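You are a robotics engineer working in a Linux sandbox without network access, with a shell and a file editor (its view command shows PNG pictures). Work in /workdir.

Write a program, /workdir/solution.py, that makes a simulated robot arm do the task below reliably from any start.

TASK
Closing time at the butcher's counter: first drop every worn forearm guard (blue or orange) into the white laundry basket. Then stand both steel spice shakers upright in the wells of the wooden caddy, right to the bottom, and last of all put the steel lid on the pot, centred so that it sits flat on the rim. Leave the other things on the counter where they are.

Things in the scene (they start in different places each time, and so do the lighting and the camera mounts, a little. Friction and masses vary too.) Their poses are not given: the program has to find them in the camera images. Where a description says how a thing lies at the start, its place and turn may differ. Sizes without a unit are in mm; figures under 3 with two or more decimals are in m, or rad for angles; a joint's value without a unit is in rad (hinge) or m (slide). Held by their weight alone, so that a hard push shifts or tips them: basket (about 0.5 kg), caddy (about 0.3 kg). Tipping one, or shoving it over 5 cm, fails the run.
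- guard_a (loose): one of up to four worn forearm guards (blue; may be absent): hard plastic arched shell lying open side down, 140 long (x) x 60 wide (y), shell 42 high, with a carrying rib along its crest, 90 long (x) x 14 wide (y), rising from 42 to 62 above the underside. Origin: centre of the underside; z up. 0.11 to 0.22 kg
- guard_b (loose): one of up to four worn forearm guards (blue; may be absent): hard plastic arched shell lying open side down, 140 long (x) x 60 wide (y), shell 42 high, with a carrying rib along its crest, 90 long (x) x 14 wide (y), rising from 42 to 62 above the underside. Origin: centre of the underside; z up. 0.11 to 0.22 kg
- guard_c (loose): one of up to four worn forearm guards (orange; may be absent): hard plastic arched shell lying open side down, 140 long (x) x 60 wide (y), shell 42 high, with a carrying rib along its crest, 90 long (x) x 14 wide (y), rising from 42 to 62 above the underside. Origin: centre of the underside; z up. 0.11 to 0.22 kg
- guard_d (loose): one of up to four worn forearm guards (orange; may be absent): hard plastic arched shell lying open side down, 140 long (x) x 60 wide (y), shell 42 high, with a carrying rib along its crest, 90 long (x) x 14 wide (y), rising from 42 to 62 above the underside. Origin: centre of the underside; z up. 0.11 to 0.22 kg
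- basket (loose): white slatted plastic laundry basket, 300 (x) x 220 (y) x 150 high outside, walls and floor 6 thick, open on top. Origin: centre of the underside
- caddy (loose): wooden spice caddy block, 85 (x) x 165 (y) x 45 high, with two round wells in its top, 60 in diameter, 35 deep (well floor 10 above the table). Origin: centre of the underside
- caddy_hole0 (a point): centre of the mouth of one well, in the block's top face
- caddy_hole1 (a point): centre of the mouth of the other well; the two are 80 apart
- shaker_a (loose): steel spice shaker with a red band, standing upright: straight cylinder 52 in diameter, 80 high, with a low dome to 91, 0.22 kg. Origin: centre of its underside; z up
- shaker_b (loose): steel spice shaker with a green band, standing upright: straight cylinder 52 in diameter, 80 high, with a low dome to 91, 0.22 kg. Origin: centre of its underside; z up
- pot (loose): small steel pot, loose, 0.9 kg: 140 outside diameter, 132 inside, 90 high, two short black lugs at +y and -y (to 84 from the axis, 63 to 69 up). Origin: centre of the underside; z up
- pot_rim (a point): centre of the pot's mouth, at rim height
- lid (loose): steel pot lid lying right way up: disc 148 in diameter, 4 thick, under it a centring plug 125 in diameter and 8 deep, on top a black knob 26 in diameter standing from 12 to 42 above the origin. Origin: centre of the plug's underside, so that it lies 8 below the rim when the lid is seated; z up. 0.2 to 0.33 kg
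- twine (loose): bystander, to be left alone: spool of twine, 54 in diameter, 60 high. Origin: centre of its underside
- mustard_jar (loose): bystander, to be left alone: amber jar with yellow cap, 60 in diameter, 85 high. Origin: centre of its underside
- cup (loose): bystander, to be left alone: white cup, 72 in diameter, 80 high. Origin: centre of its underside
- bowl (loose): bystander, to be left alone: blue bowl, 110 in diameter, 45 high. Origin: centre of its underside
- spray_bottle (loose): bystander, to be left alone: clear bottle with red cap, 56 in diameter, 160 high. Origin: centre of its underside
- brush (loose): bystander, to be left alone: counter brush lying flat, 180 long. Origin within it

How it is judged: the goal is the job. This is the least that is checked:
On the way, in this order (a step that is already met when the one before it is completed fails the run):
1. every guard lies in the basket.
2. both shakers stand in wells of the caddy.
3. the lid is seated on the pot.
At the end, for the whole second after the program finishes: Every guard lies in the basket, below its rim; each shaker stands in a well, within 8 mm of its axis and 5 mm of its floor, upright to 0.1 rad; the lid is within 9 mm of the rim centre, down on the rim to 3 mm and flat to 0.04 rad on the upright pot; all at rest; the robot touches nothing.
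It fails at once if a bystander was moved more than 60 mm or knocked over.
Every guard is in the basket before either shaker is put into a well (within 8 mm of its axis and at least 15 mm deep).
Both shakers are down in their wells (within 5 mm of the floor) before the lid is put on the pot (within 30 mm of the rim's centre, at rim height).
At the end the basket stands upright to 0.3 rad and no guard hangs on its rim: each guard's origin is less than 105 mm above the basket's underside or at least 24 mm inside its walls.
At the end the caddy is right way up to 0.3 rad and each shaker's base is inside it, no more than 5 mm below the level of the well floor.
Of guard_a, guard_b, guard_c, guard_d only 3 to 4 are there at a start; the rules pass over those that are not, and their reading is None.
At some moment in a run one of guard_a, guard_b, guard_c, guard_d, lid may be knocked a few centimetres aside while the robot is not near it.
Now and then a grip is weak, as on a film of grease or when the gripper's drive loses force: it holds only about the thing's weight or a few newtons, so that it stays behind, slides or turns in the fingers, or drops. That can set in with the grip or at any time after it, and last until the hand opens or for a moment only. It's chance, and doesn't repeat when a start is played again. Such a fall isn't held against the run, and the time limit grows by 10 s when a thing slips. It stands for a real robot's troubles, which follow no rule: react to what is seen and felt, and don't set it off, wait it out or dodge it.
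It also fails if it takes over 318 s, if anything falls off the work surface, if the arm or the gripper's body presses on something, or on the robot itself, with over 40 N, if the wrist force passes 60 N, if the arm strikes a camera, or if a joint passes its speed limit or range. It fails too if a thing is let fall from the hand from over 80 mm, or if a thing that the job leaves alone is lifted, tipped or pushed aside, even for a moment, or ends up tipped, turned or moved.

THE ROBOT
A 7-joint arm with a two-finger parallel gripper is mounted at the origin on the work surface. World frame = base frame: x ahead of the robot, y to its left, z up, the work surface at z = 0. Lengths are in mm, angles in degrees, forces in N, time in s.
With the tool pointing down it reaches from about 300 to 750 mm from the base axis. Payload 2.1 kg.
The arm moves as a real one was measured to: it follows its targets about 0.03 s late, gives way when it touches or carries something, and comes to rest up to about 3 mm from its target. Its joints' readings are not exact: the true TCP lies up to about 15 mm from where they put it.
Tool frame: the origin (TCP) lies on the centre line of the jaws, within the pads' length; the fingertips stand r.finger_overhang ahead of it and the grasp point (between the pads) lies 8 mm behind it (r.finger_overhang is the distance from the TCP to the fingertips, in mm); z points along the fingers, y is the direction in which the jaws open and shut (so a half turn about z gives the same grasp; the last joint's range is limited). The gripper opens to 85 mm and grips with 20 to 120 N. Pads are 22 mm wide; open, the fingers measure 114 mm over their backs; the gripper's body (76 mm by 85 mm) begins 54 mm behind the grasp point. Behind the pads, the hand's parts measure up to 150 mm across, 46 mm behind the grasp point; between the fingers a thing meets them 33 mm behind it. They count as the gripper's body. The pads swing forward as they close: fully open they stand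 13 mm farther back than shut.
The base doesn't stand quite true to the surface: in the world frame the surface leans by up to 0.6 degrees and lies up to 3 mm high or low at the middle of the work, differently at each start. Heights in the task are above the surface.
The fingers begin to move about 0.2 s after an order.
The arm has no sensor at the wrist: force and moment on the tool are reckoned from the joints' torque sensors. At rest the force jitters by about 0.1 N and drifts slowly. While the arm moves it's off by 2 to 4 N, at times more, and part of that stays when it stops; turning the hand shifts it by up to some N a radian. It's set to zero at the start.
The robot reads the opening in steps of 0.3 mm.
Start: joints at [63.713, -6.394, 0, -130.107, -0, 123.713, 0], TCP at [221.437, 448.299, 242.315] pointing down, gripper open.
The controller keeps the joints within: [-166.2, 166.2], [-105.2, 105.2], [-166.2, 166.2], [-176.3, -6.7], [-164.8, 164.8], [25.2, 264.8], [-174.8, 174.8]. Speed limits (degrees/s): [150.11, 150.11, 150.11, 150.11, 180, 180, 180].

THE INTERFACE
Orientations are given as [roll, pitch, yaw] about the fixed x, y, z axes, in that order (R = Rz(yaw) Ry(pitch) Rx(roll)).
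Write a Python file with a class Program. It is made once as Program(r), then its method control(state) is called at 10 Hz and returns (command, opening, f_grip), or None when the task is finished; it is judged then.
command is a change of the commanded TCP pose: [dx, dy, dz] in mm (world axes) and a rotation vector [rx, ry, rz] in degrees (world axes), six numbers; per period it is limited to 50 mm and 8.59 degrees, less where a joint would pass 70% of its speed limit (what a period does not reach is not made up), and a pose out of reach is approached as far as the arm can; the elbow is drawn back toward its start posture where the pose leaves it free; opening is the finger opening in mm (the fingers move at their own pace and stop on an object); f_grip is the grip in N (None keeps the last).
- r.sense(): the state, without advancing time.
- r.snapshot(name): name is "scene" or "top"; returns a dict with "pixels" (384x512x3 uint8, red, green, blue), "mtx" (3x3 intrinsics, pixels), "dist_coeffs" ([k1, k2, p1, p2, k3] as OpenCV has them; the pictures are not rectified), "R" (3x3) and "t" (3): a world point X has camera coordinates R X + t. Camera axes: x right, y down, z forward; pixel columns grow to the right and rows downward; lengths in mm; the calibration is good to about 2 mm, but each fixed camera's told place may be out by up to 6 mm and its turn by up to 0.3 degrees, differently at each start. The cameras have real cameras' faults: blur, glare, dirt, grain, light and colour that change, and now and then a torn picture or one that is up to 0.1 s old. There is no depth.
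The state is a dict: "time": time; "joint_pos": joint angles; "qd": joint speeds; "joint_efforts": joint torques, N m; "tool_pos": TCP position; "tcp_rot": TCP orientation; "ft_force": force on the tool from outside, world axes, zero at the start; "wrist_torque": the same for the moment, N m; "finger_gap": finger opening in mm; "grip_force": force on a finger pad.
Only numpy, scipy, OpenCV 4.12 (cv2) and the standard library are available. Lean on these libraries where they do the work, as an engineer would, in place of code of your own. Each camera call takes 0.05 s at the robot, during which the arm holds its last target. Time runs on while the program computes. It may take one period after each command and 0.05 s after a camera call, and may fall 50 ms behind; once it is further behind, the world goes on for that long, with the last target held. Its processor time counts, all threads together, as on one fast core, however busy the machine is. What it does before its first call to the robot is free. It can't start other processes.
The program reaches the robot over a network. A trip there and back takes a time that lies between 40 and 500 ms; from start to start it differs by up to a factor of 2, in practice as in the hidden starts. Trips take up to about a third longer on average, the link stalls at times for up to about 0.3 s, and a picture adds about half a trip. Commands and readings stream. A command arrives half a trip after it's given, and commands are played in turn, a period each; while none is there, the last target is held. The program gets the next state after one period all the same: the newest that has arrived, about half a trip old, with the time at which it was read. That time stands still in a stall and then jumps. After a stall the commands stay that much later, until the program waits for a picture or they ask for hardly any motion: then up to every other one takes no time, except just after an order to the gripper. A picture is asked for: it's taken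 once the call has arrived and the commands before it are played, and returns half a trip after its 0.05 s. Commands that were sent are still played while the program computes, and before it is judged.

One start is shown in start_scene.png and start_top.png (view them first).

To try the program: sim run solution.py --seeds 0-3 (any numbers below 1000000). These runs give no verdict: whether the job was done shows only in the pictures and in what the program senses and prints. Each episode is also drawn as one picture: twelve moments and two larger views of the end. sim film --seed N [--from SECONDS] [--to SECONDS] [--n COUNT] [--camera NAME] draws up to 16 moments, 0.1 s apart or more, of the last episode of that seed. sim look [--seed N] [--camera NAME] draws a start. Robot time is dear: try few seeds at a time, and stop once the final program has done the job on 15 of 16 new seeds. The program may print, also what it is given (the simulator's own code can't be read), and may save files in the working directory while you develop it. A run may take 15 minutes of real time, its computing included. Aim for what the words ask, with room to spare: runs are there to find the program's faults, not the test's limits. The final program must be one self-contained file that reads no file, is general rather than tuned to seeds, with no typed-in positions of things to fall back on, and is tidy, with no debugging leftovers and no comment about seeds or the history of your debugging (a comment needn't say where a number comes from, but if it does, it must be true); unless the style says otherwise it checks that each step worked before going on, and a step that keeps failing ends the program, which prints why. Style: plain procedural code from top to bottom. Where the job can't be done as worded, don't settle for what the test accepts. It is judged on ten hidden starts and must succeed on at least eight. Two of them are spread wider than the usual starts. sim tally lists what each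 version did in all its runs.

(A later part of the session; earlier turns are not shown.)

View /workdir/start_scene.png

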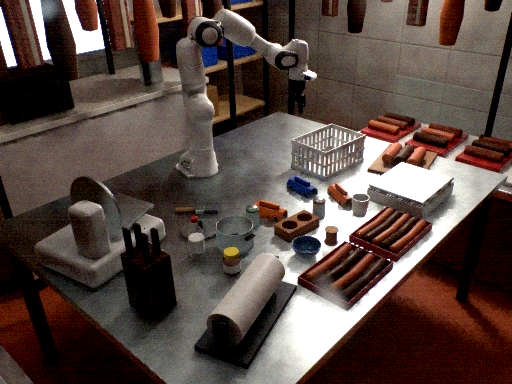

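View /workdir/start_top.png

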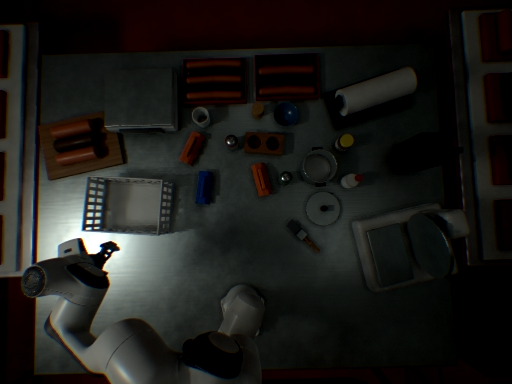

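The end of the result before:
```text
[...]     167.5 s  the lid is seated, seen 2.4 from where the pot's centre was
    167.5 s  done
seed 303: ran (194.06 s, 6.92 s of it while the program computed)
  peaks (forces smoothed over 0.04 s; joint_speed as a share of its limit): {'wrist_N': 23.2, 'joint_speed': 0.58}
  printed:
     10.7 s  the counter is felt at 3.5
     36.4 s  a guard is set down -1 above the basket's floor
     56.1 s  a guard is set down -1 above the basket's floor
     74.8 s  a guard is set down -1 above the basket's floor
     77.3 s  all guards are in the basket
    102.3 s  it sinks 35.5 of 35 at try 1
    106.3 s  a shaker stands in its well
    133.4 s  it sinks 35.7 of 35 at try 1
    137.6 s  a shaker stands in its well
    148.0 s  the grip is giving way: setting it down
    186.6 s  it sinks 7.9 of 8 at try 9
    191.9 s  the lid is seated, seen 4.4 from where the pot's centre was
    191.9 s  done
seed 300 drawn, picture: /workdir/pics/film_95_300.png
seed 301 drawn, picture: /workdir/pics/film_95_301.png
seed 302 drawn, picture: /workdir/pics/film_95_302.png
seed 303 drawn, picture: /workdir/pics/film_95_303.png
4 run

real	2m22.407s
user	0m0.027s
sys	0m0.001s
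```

```bash
cd /workdir/dev && cat ends.py; python ends.py ../pics/film_95_30{0,1,2,3}.png
```

View /tmp/e.png

```text
import sys,cv2,numpy as np,glob,re
fs=sys.argv[1:]; ims=[]
for f in fs:
    a=cv2.imread(f); b=a[-450:]
    t=cv2.resize(b[90:290,70:440],None,fx=1.5,fy=1.5,interpolation=cv2.INTER_CUBIC); s=cv2.resize(b[130:305,790:1060],None,fx=300/175,fy=300/175,interpolation=cv2.INTER_CUBIC)
    im=np.hstack([t,s]); im=(255*(im/255.)**.8).astype('uint8'); cv2.putText(im,f.split('_')[-1][:-4],(5,25),0,.9,(0,255,255),2); ims.append(im)
if len(ims)%2: ims.append(ims[0]*0)
cv2.imwrite('/tmp/e.png',np.vstack([np.hstack(ims[j:j+2]) for j in range(0,len(ims),2)]))
```

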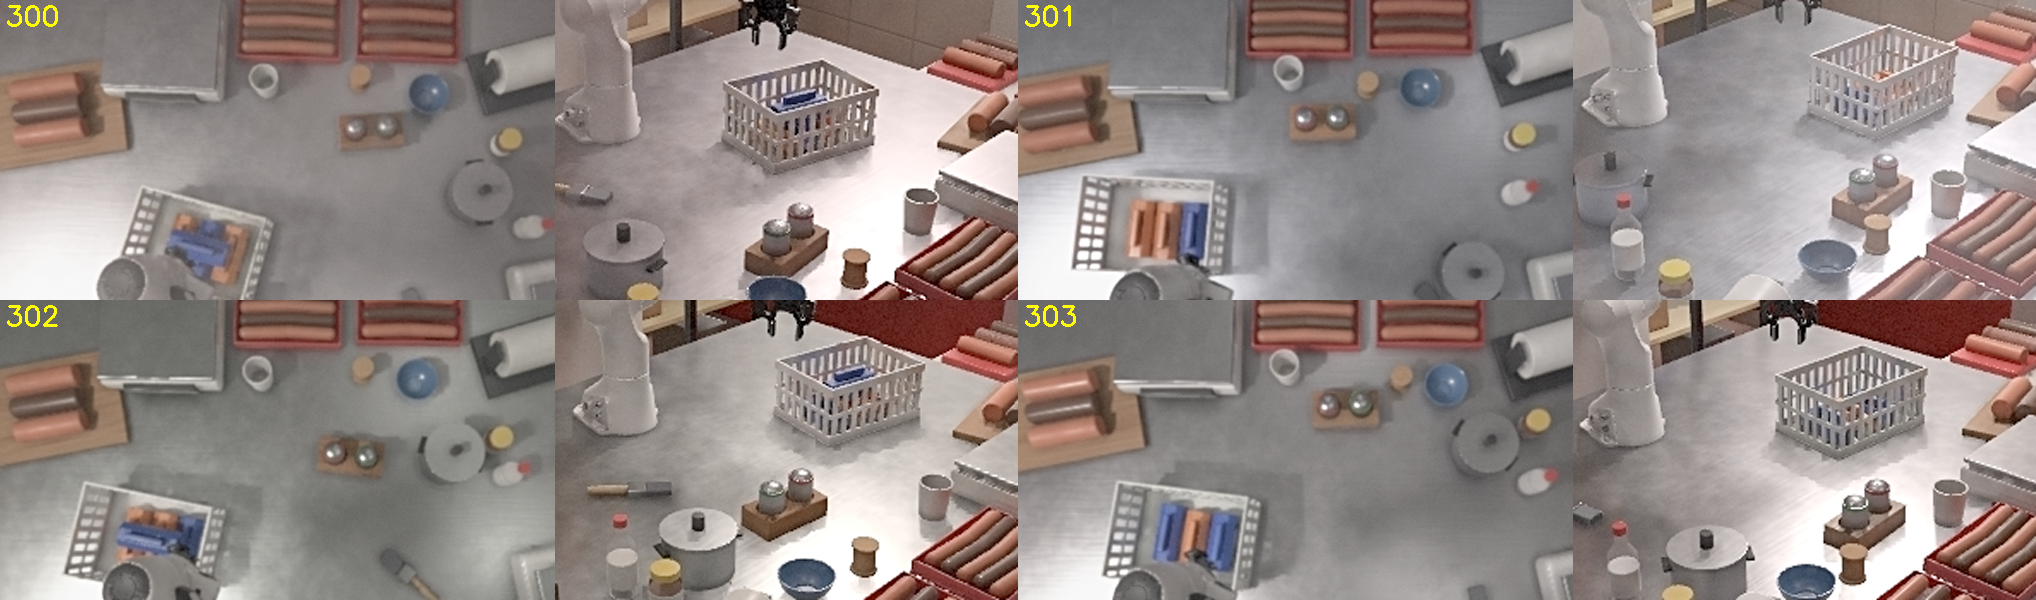

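```bash
cd /workdir && time sim run solution.py --seeds 304-309 --film; cd dev; python ends.py ../pics/film_*_30{4,5,6,7,8,9}.png
```

View /tmp/e.png

```text
seed 304: ran (175.92 s, 6.58 s of it while the program computed)
  peaks (forces smoothed over 0.04 s; joint_speed as a share of its limit): {'wrist_N': 16.66, 'joint_speed': 0.64}
  printed:
      9.7 s  the counter is felt at 8.4
     37.7 s  a guard is set down 1 above the basket's floor
     59.5 s  a guard is set down -4 above the basket's floor
     79.9 s  a guard is set down 1 above the basket's floor
     82.4 s  all guards are in the basket
    108.8 s  it sinks 36.0 of 35 at try 1
    112.6 s  a shaker stands in its well
    132.1 s  it slipped out of the fingers
    148.3 s  it sinks 35.4 of 35 at try 1
    151.8 s  a shaker stands in its well
    169.7 s  it sinks 7.9 of 8 at try 1
    173.7 s  the lid is seated, seen 4.5 from where the pot's centre was
    173.7 s  done
seed 305: ran (171.97 s, 7.03 s of it while the program computed)
  peaks (forces smoothed over 0.04 s; joint_speed as a share of its limit): {'wrist_N': 31.03, 'joint_speed': 0.6}
  printed:
     11.3 s  the counter is felt at 2.4
     38.3 s  a guard is set down 2 above the basket's floor
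     58.4 s  a guard is set down 3 above the basket's floor
     77.0 s  a guard is set down 1 above the basket's floor
     95.4 s  a guard is set down 66 above the basket's floor
     97.9 s  all guards are in the basket
    125.5 s  it sinks 35.4 of 35 at try 1
    129.2 s  a shaker stands in its well
    143.9 s  it sinks 36.8 of 35 at try 1
    147.2 s  a shaker stands in its well
    164.8 s  it sinks 8.0 of 8 at try 1
    169.7 s  the lid is seated, seen 3.2 from where the pot's centre was
    169.7 s  done
seed 306: ran (186.32 s, 7.02 s of it while the program computed)
  peaks (forces smoothed over 0.04 s; joint_speed as a share of its limit): {'wrist_N': 21.12, 'joint_speed': 0.43}
  printed:
     11.0 s  the counter is felt at 9.1
     39.8 s  a guard is set down 1 above the basket's floor
     60.6 s  a guard is set down 2 above the basket's floor
     81.5 s  a guard is set down 1 above the basket's floor
     98.8 s  a guard is set down 64 above the basket's floor
    101.1 s  all guards are in the basket
    128.0 s  it sinks 35.0 of 35 at try 1
    131.4 s  a shaker stands in its well
    158.4 s  it sinks 35.6 of 35 at try 1
    162.1 s  a shaker stands in its well
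    180.4 s  it sinks 7.8 of 8 at try 1
    183.9 s  the lid is seated, seen 2.2 from where the pot's centre was
    183.9 s  done
seed 307: ran (187.32 s, 6.84 s of it while the program computed)
  peaks (forces smoothed over 0.04 s; joint_speed as a share of its limit): {'wrist_N': 27.0, 'joint_speed': 0.55}
  printed:
     11.7 s  the counter is felt at 5.3
     36.3 s  a guard is set down 4 above the basket's floor
     59.3 s  a guard is set down 7 above the basket's floor
     81.9 s  a guard is set down 1 above the basket's floor
     98.6 s  a guard is set down 63 above the basket's floor
    101.0 s  all guards are in the basket
    127.9 s  it sinks 36.2 of 35 at try 1
    132.8 s  a shaker stands in its well
    147.7 s  it sinks 35.5 of 35 at try 1
    151.4 s  a shaker stands in its well
    179.4 s  it sinks 7.8 of 8 at try 5
    184.8 s  the lid is seated, seen 3.9 from where the pot's centre was
    184.8 s  done
seed 308: ran (183.08 s, 6.95 s of it while the program computed)
  peaks (forces smoothed over 0.04 s; joint_speed as a share of its limit): {'wrist_N': 18.81, 'joint_speed': 0.55}
  printed:
     10.7 s  the counter is felt at 5.6
     16.6 s  the grip feels weak: gripping again
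     35.2 s  a guard is set down -3 above the basket's floor
     56.9 s  a guard is set down -1 above the basket's floor
     75.0 s  a guard is set down 58 above the basket's floor
     93.0 s  a guard is set down 70 above the basket's floor
     95.4 s  all guards are in the basket
    121.2 s  it sinks 33.2 of 35 at try 1
    125.5 s  a shaker stands in its well
    151.2 s  it sinks 33.9 of 35 at try 1
    155.4 s  a shaker stands in its well
    176.8 s  it sinks 7.7 of 8 at try 3
    180.6 s  the lid is seated, seen 2.2 from where the pot's centre was
    180.6 s  done
seed 309: ran (156.26 s, 5.99 s of it while the program computed)
  peaks (forces smoothed over 0.04 s; joint_speed as a share of its limit): {'wrist_N': 21.23, 'joint_speed': 0.48}
  printed:
     10.6 s  the counter is felt at 2.7
     37.4 s  a guard is set down 3 above the basket's floor
     59.2 s  a guard is set down 1 above the basket's floor
     78.2 s  a guard is set down 1 above the basket's floor
     80.8 s  all guards are in the basket
    110.2 s  it sinks 35.9 of 35 at try 1
    113.3 s  a shaker stands in its well
    127.9 s  it sinks 34.9 of 35 at try 1
    131.2 s  a shaker stands in its well
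    149.8 s  it sinks 8.0 of 8 at try 1
    153.9 s  the lid is seated, seen 1.9 from where the pot's centre was
    153.9 s  done
seed 304 drawn, picture: /workdir/pics/film_101_304.png
seed 305 drawn, picture: /workdir/pics/film_101_305.png
seed 306 drawn, picture: /workdir/pics/film_101_306.png
seed 307 drawn, picture: /workdir/pics/film_101_307.png
seed 308 drawn, picture: /workdir/pics/film_101_308.png
seed 309 drawn, picture: /workdir/pics/film_101_309.png
6 run

real	4m40.706s
user	0m0.029s
sys	0m0.000s
```

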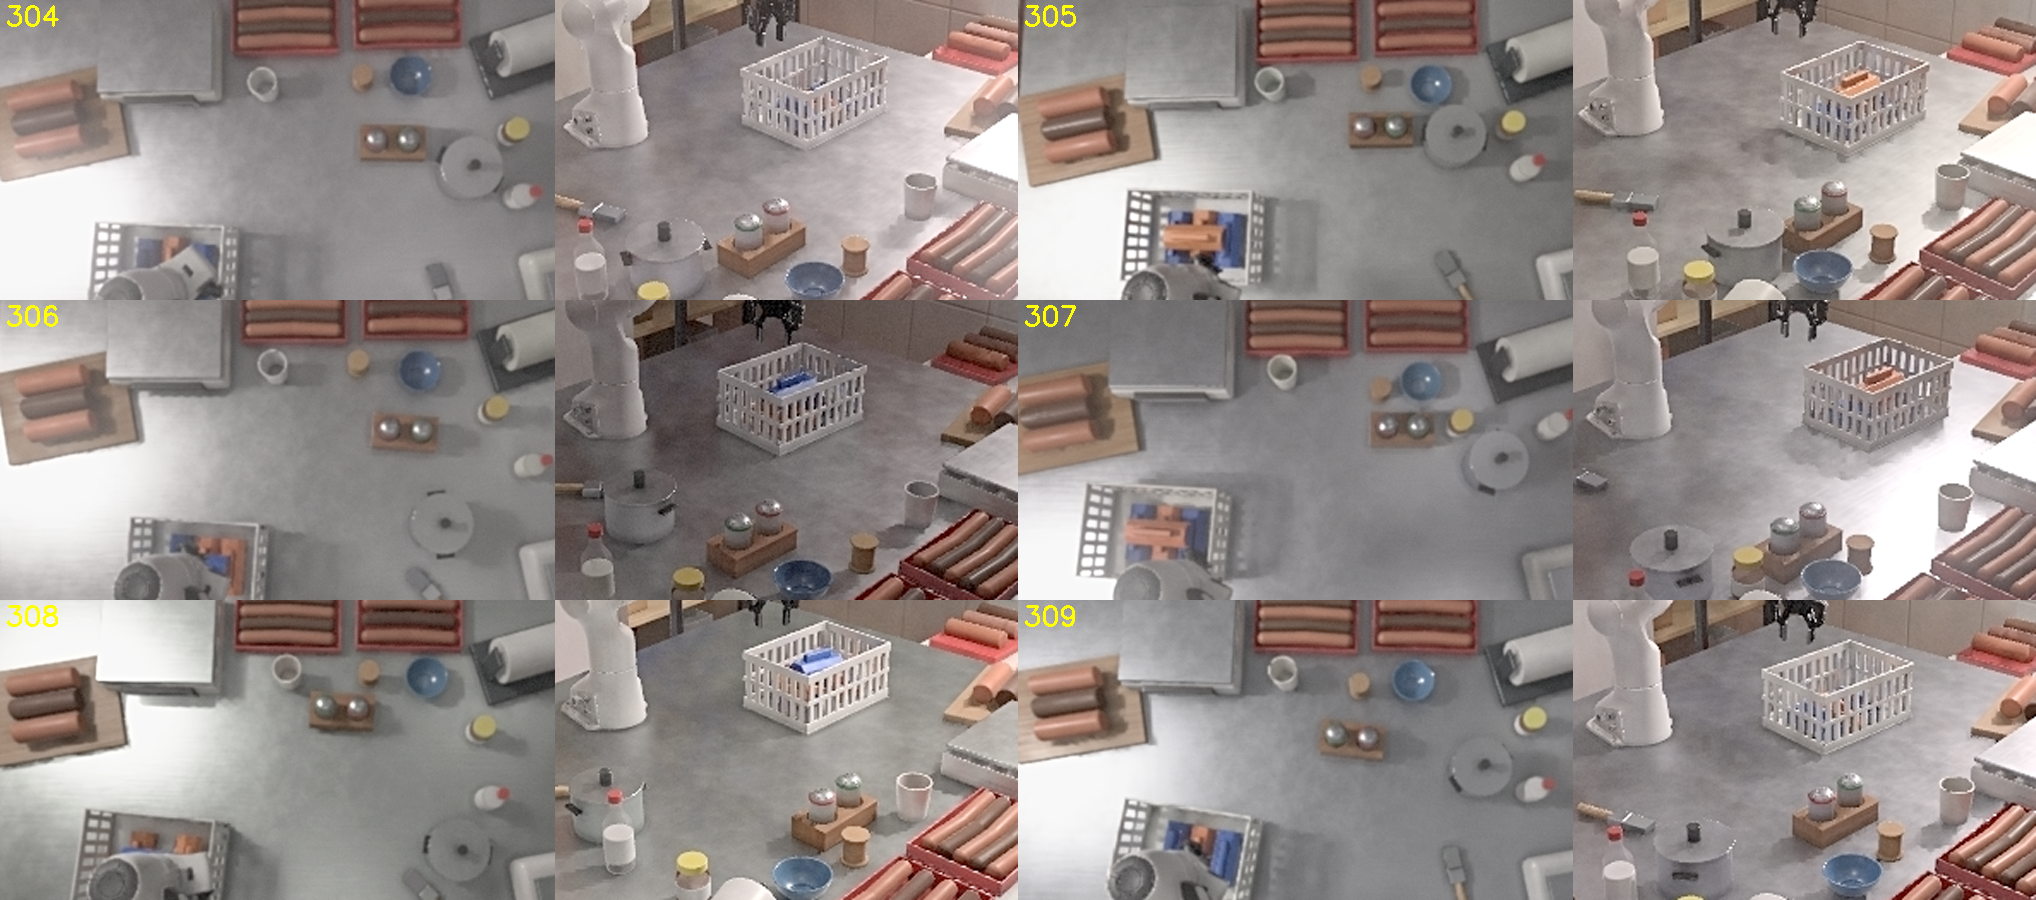

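```bash
cd /workdir && sim film --seed 308 --from 36 --to 96 --n 16 --camera top; sim tally | tail -3
```

```text
picture: /workdir/pics/part_2_308.png
version 10, dev/dbg.py: 4 runs, on seeds 210-213; peak wrist force 26 N, highest fall 0 mm, largest shift of a thing to be left alone 0 mm
version 11, dev/dbg.py: 4 runs, on seeds 210-213; peak wrist force 24 N, highest fall 157 mm, largest shift of a thing to be left alone 0 mm
version 12, solution.py as it stands: 10 runs, on seeds 300-309; peak wrist force 31 N, highest fall 13 mm, largest shift of a thing to be left alone 9 mm
```

View /workdir/pics/part_2_308.png

```bash
cd /workdir && sim --help; sim tally --help; sim film --help
```

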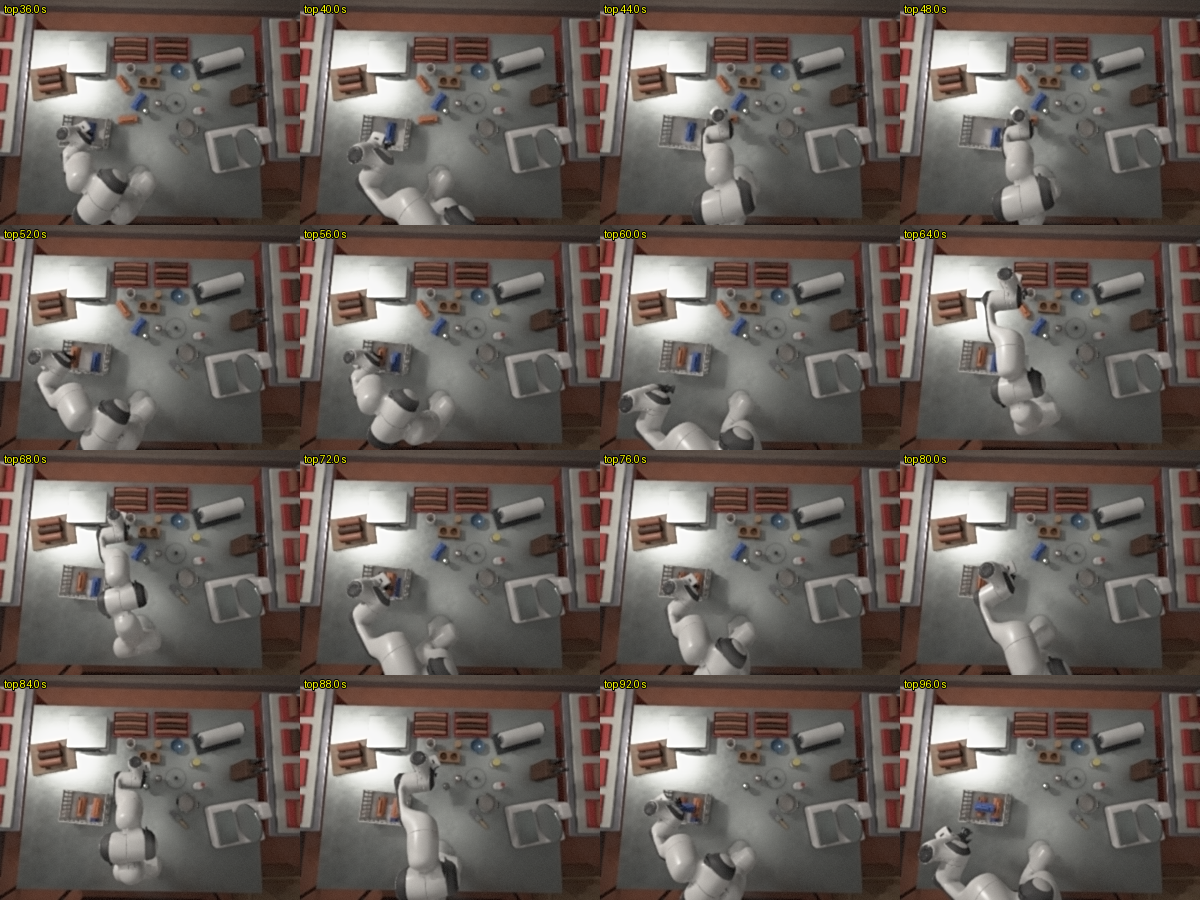

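```text
usage: sim [-h] {run,look,film,tally} ...

positional arguments:
  {run,look,film,tally}

options:
  -h, --help            show this help message and exit
usage: sim tally [-h] [program]

positional arguments:
  program

options:
  -h, --help  show this help message and exit
usage: sim film [-h] [--seed SEED] [--from START] [--to STOP] [--n N]
                [--camera CAMERA]

options:
  -h, --help       show this help message and exit
  --seed SEED
  --from START
  --to STOP
  --n N
  --camera CAMERA
```

```bash
cd /workdir && for s in 300 301 302 303 304 305 306 307 308 309; do sim film --seed $s --n 2 --camera top; done; python -c "
import cv2,glob
for f in sorted(glob.glob('pics/part_*_30?.png')): print(f,cv2.imread(f).shape)"
```

```text
picture: /workdir/pics/part_3_300.png
picture: /workdir/pics/part_4_301.png
picture: /workdir/pics/part_5_302.png
picture: /workdir/pics/part_6_303.png
picture: /workdir/pics/part_7_304.png
picture: /workdir/pics/part_8_305.png
picture: /workdir/pics/part_9_306.png
picture: /workdir/pics/part_10_307.png
picture: /workdir/pics/part_11_308.png
picture: /workdir/pics/part_12_309.png
pics/part_10_307.png (450, 1200, 3)
pics/part_11_308.png (450, 1200, 3)
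pics/part_12_309.png (450, 1200, 3)
pics/part_2_308.png (900, 1200, 3)
pics/part_3_300.png (450, 1200, 3)
pics/part_4_301.png (450, 1200, 3)
pics/part_5_302.png (450, 1200, 3)
pics/part_6_303.png (450, 1200, 3)
pics/part_7_304.png (450, 1200, 3)
pics/part_8_305.png (450, 1200, 3)
pics/part_9_306.png (450, 1200, 3)
```

```bash
cd /workdir && cat > dev/df.py <<'E'
import cv2,sys,numpy as np
rows=[]
for f in sys.argv[1:]:
    a=cv2.imread(f); A,B=a[:,:600],a[:,600:]
    c=lambda x:cv2.resize(x[105:320,215:460],None,fx=2,fy=2,interpolation=cv2.INTER_CUBIC).astype('f4')
    A,B=c(A),c(B); g=lambda x:x.mean(2)/cv2.GaussianBlur(x.mean(2),(0,0),40)
    d=np.dstack([g(A),g(A),g(B)])*128
    d=np.clip(d,0,255).astype('uint8'); cv2.putText(d,f[-7:-4],(5,25),0,.9,(0,255,255),2); rows.append(d)
while len(rows)%4: rows.append(rows[0]*0)
cv2.imwrite('/tmp/d.png',np.vstack([np.hstack(rows[i:i+4]) for i in range(0,len(rows),4)]))
E
python dev/df.py pics/part_{3_300,4_301,5_302,6_303,7_304,8_305,9_306,10_307,11_308,12_309}.png
```

View /tmp/d.png

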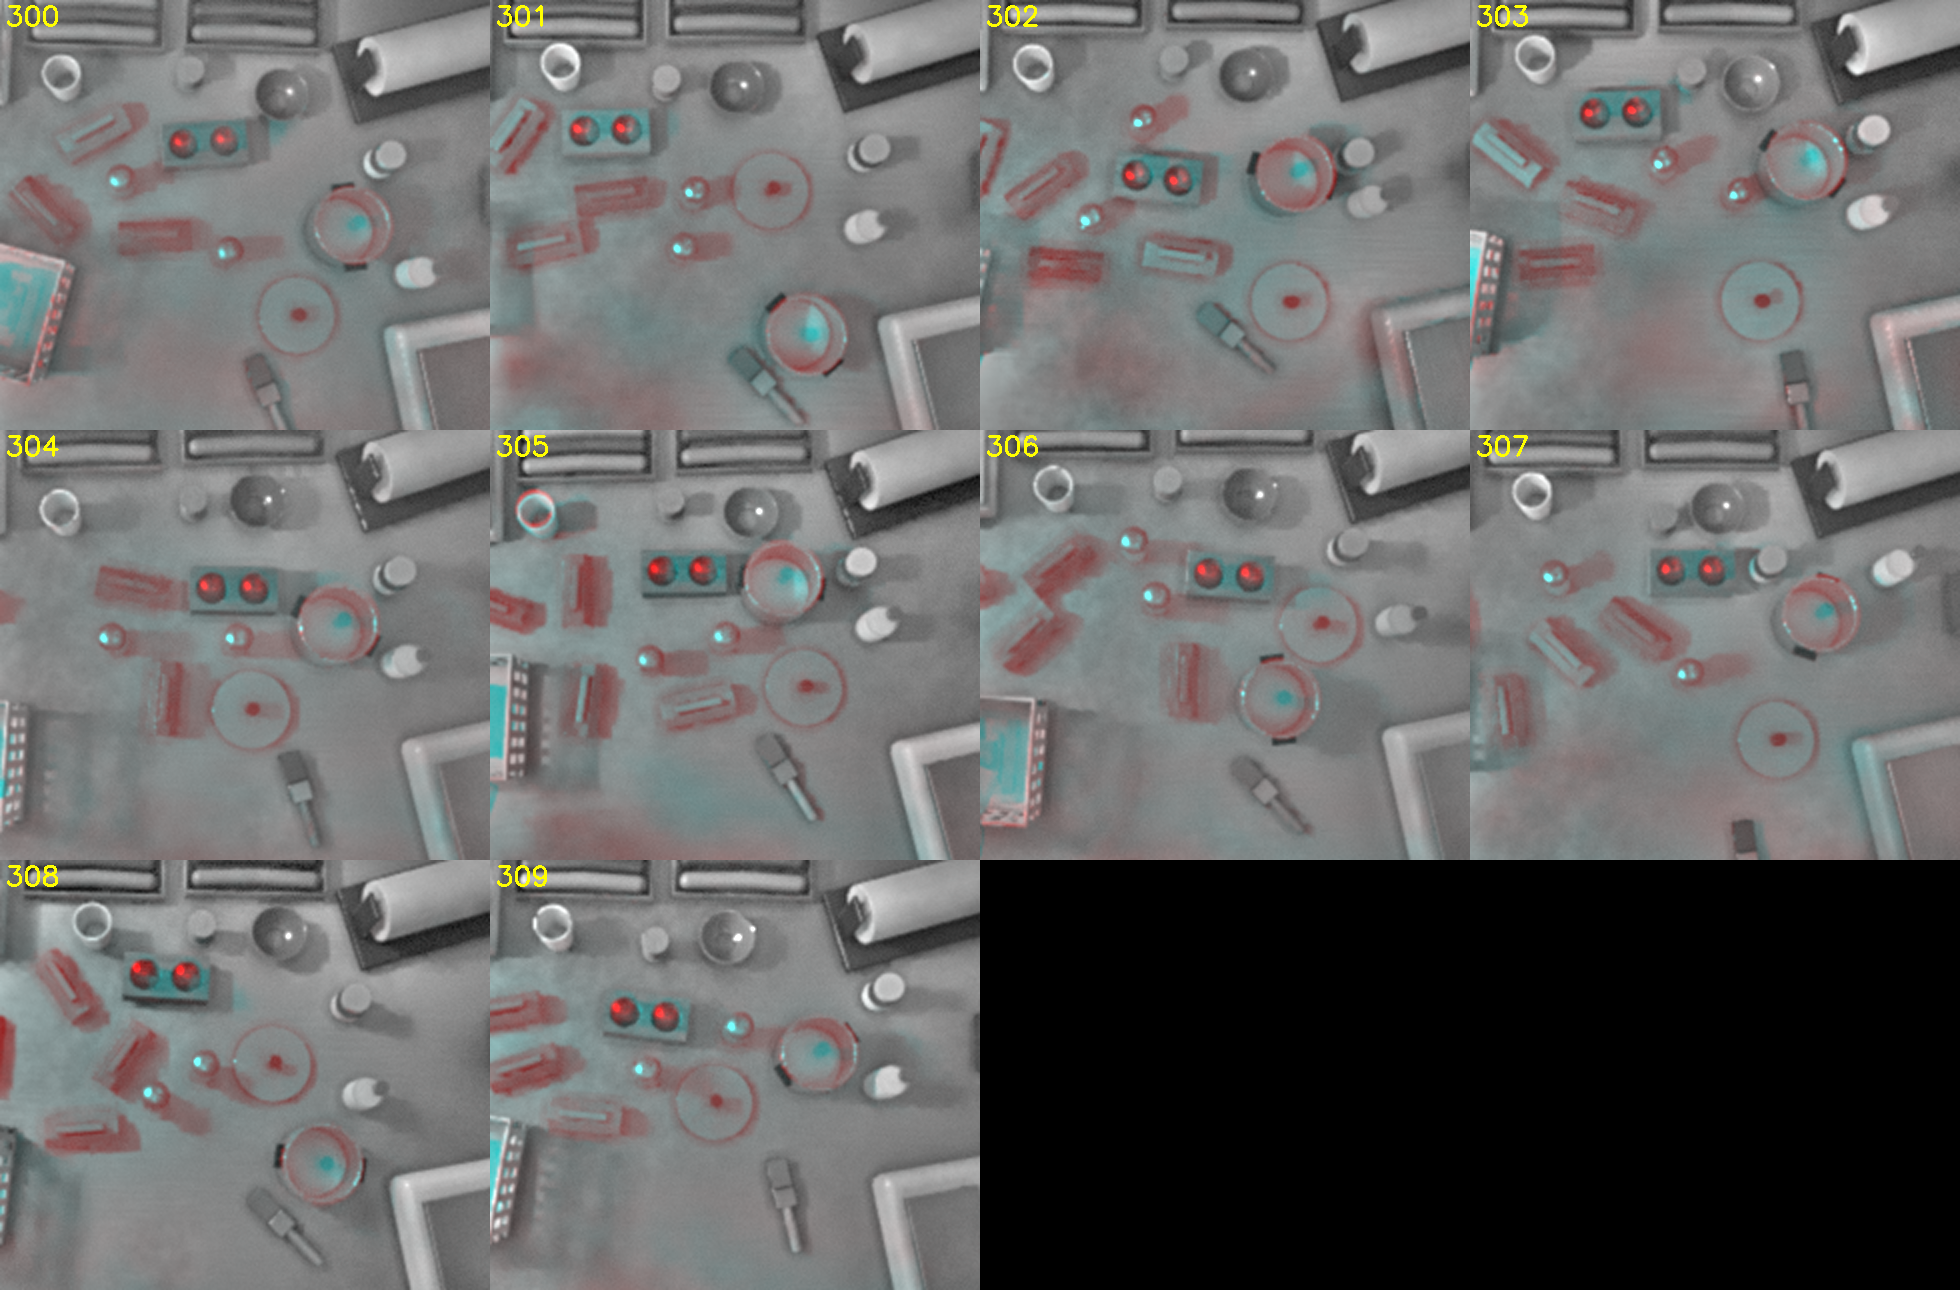

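```bash
cd /workdir && sim film --seed 305 --from 0 --to 100 --n 16 --camera top
```

View /workdir/pics/part_13_305.png

```text
picture: /workdir/pics/part_13_305.png
```

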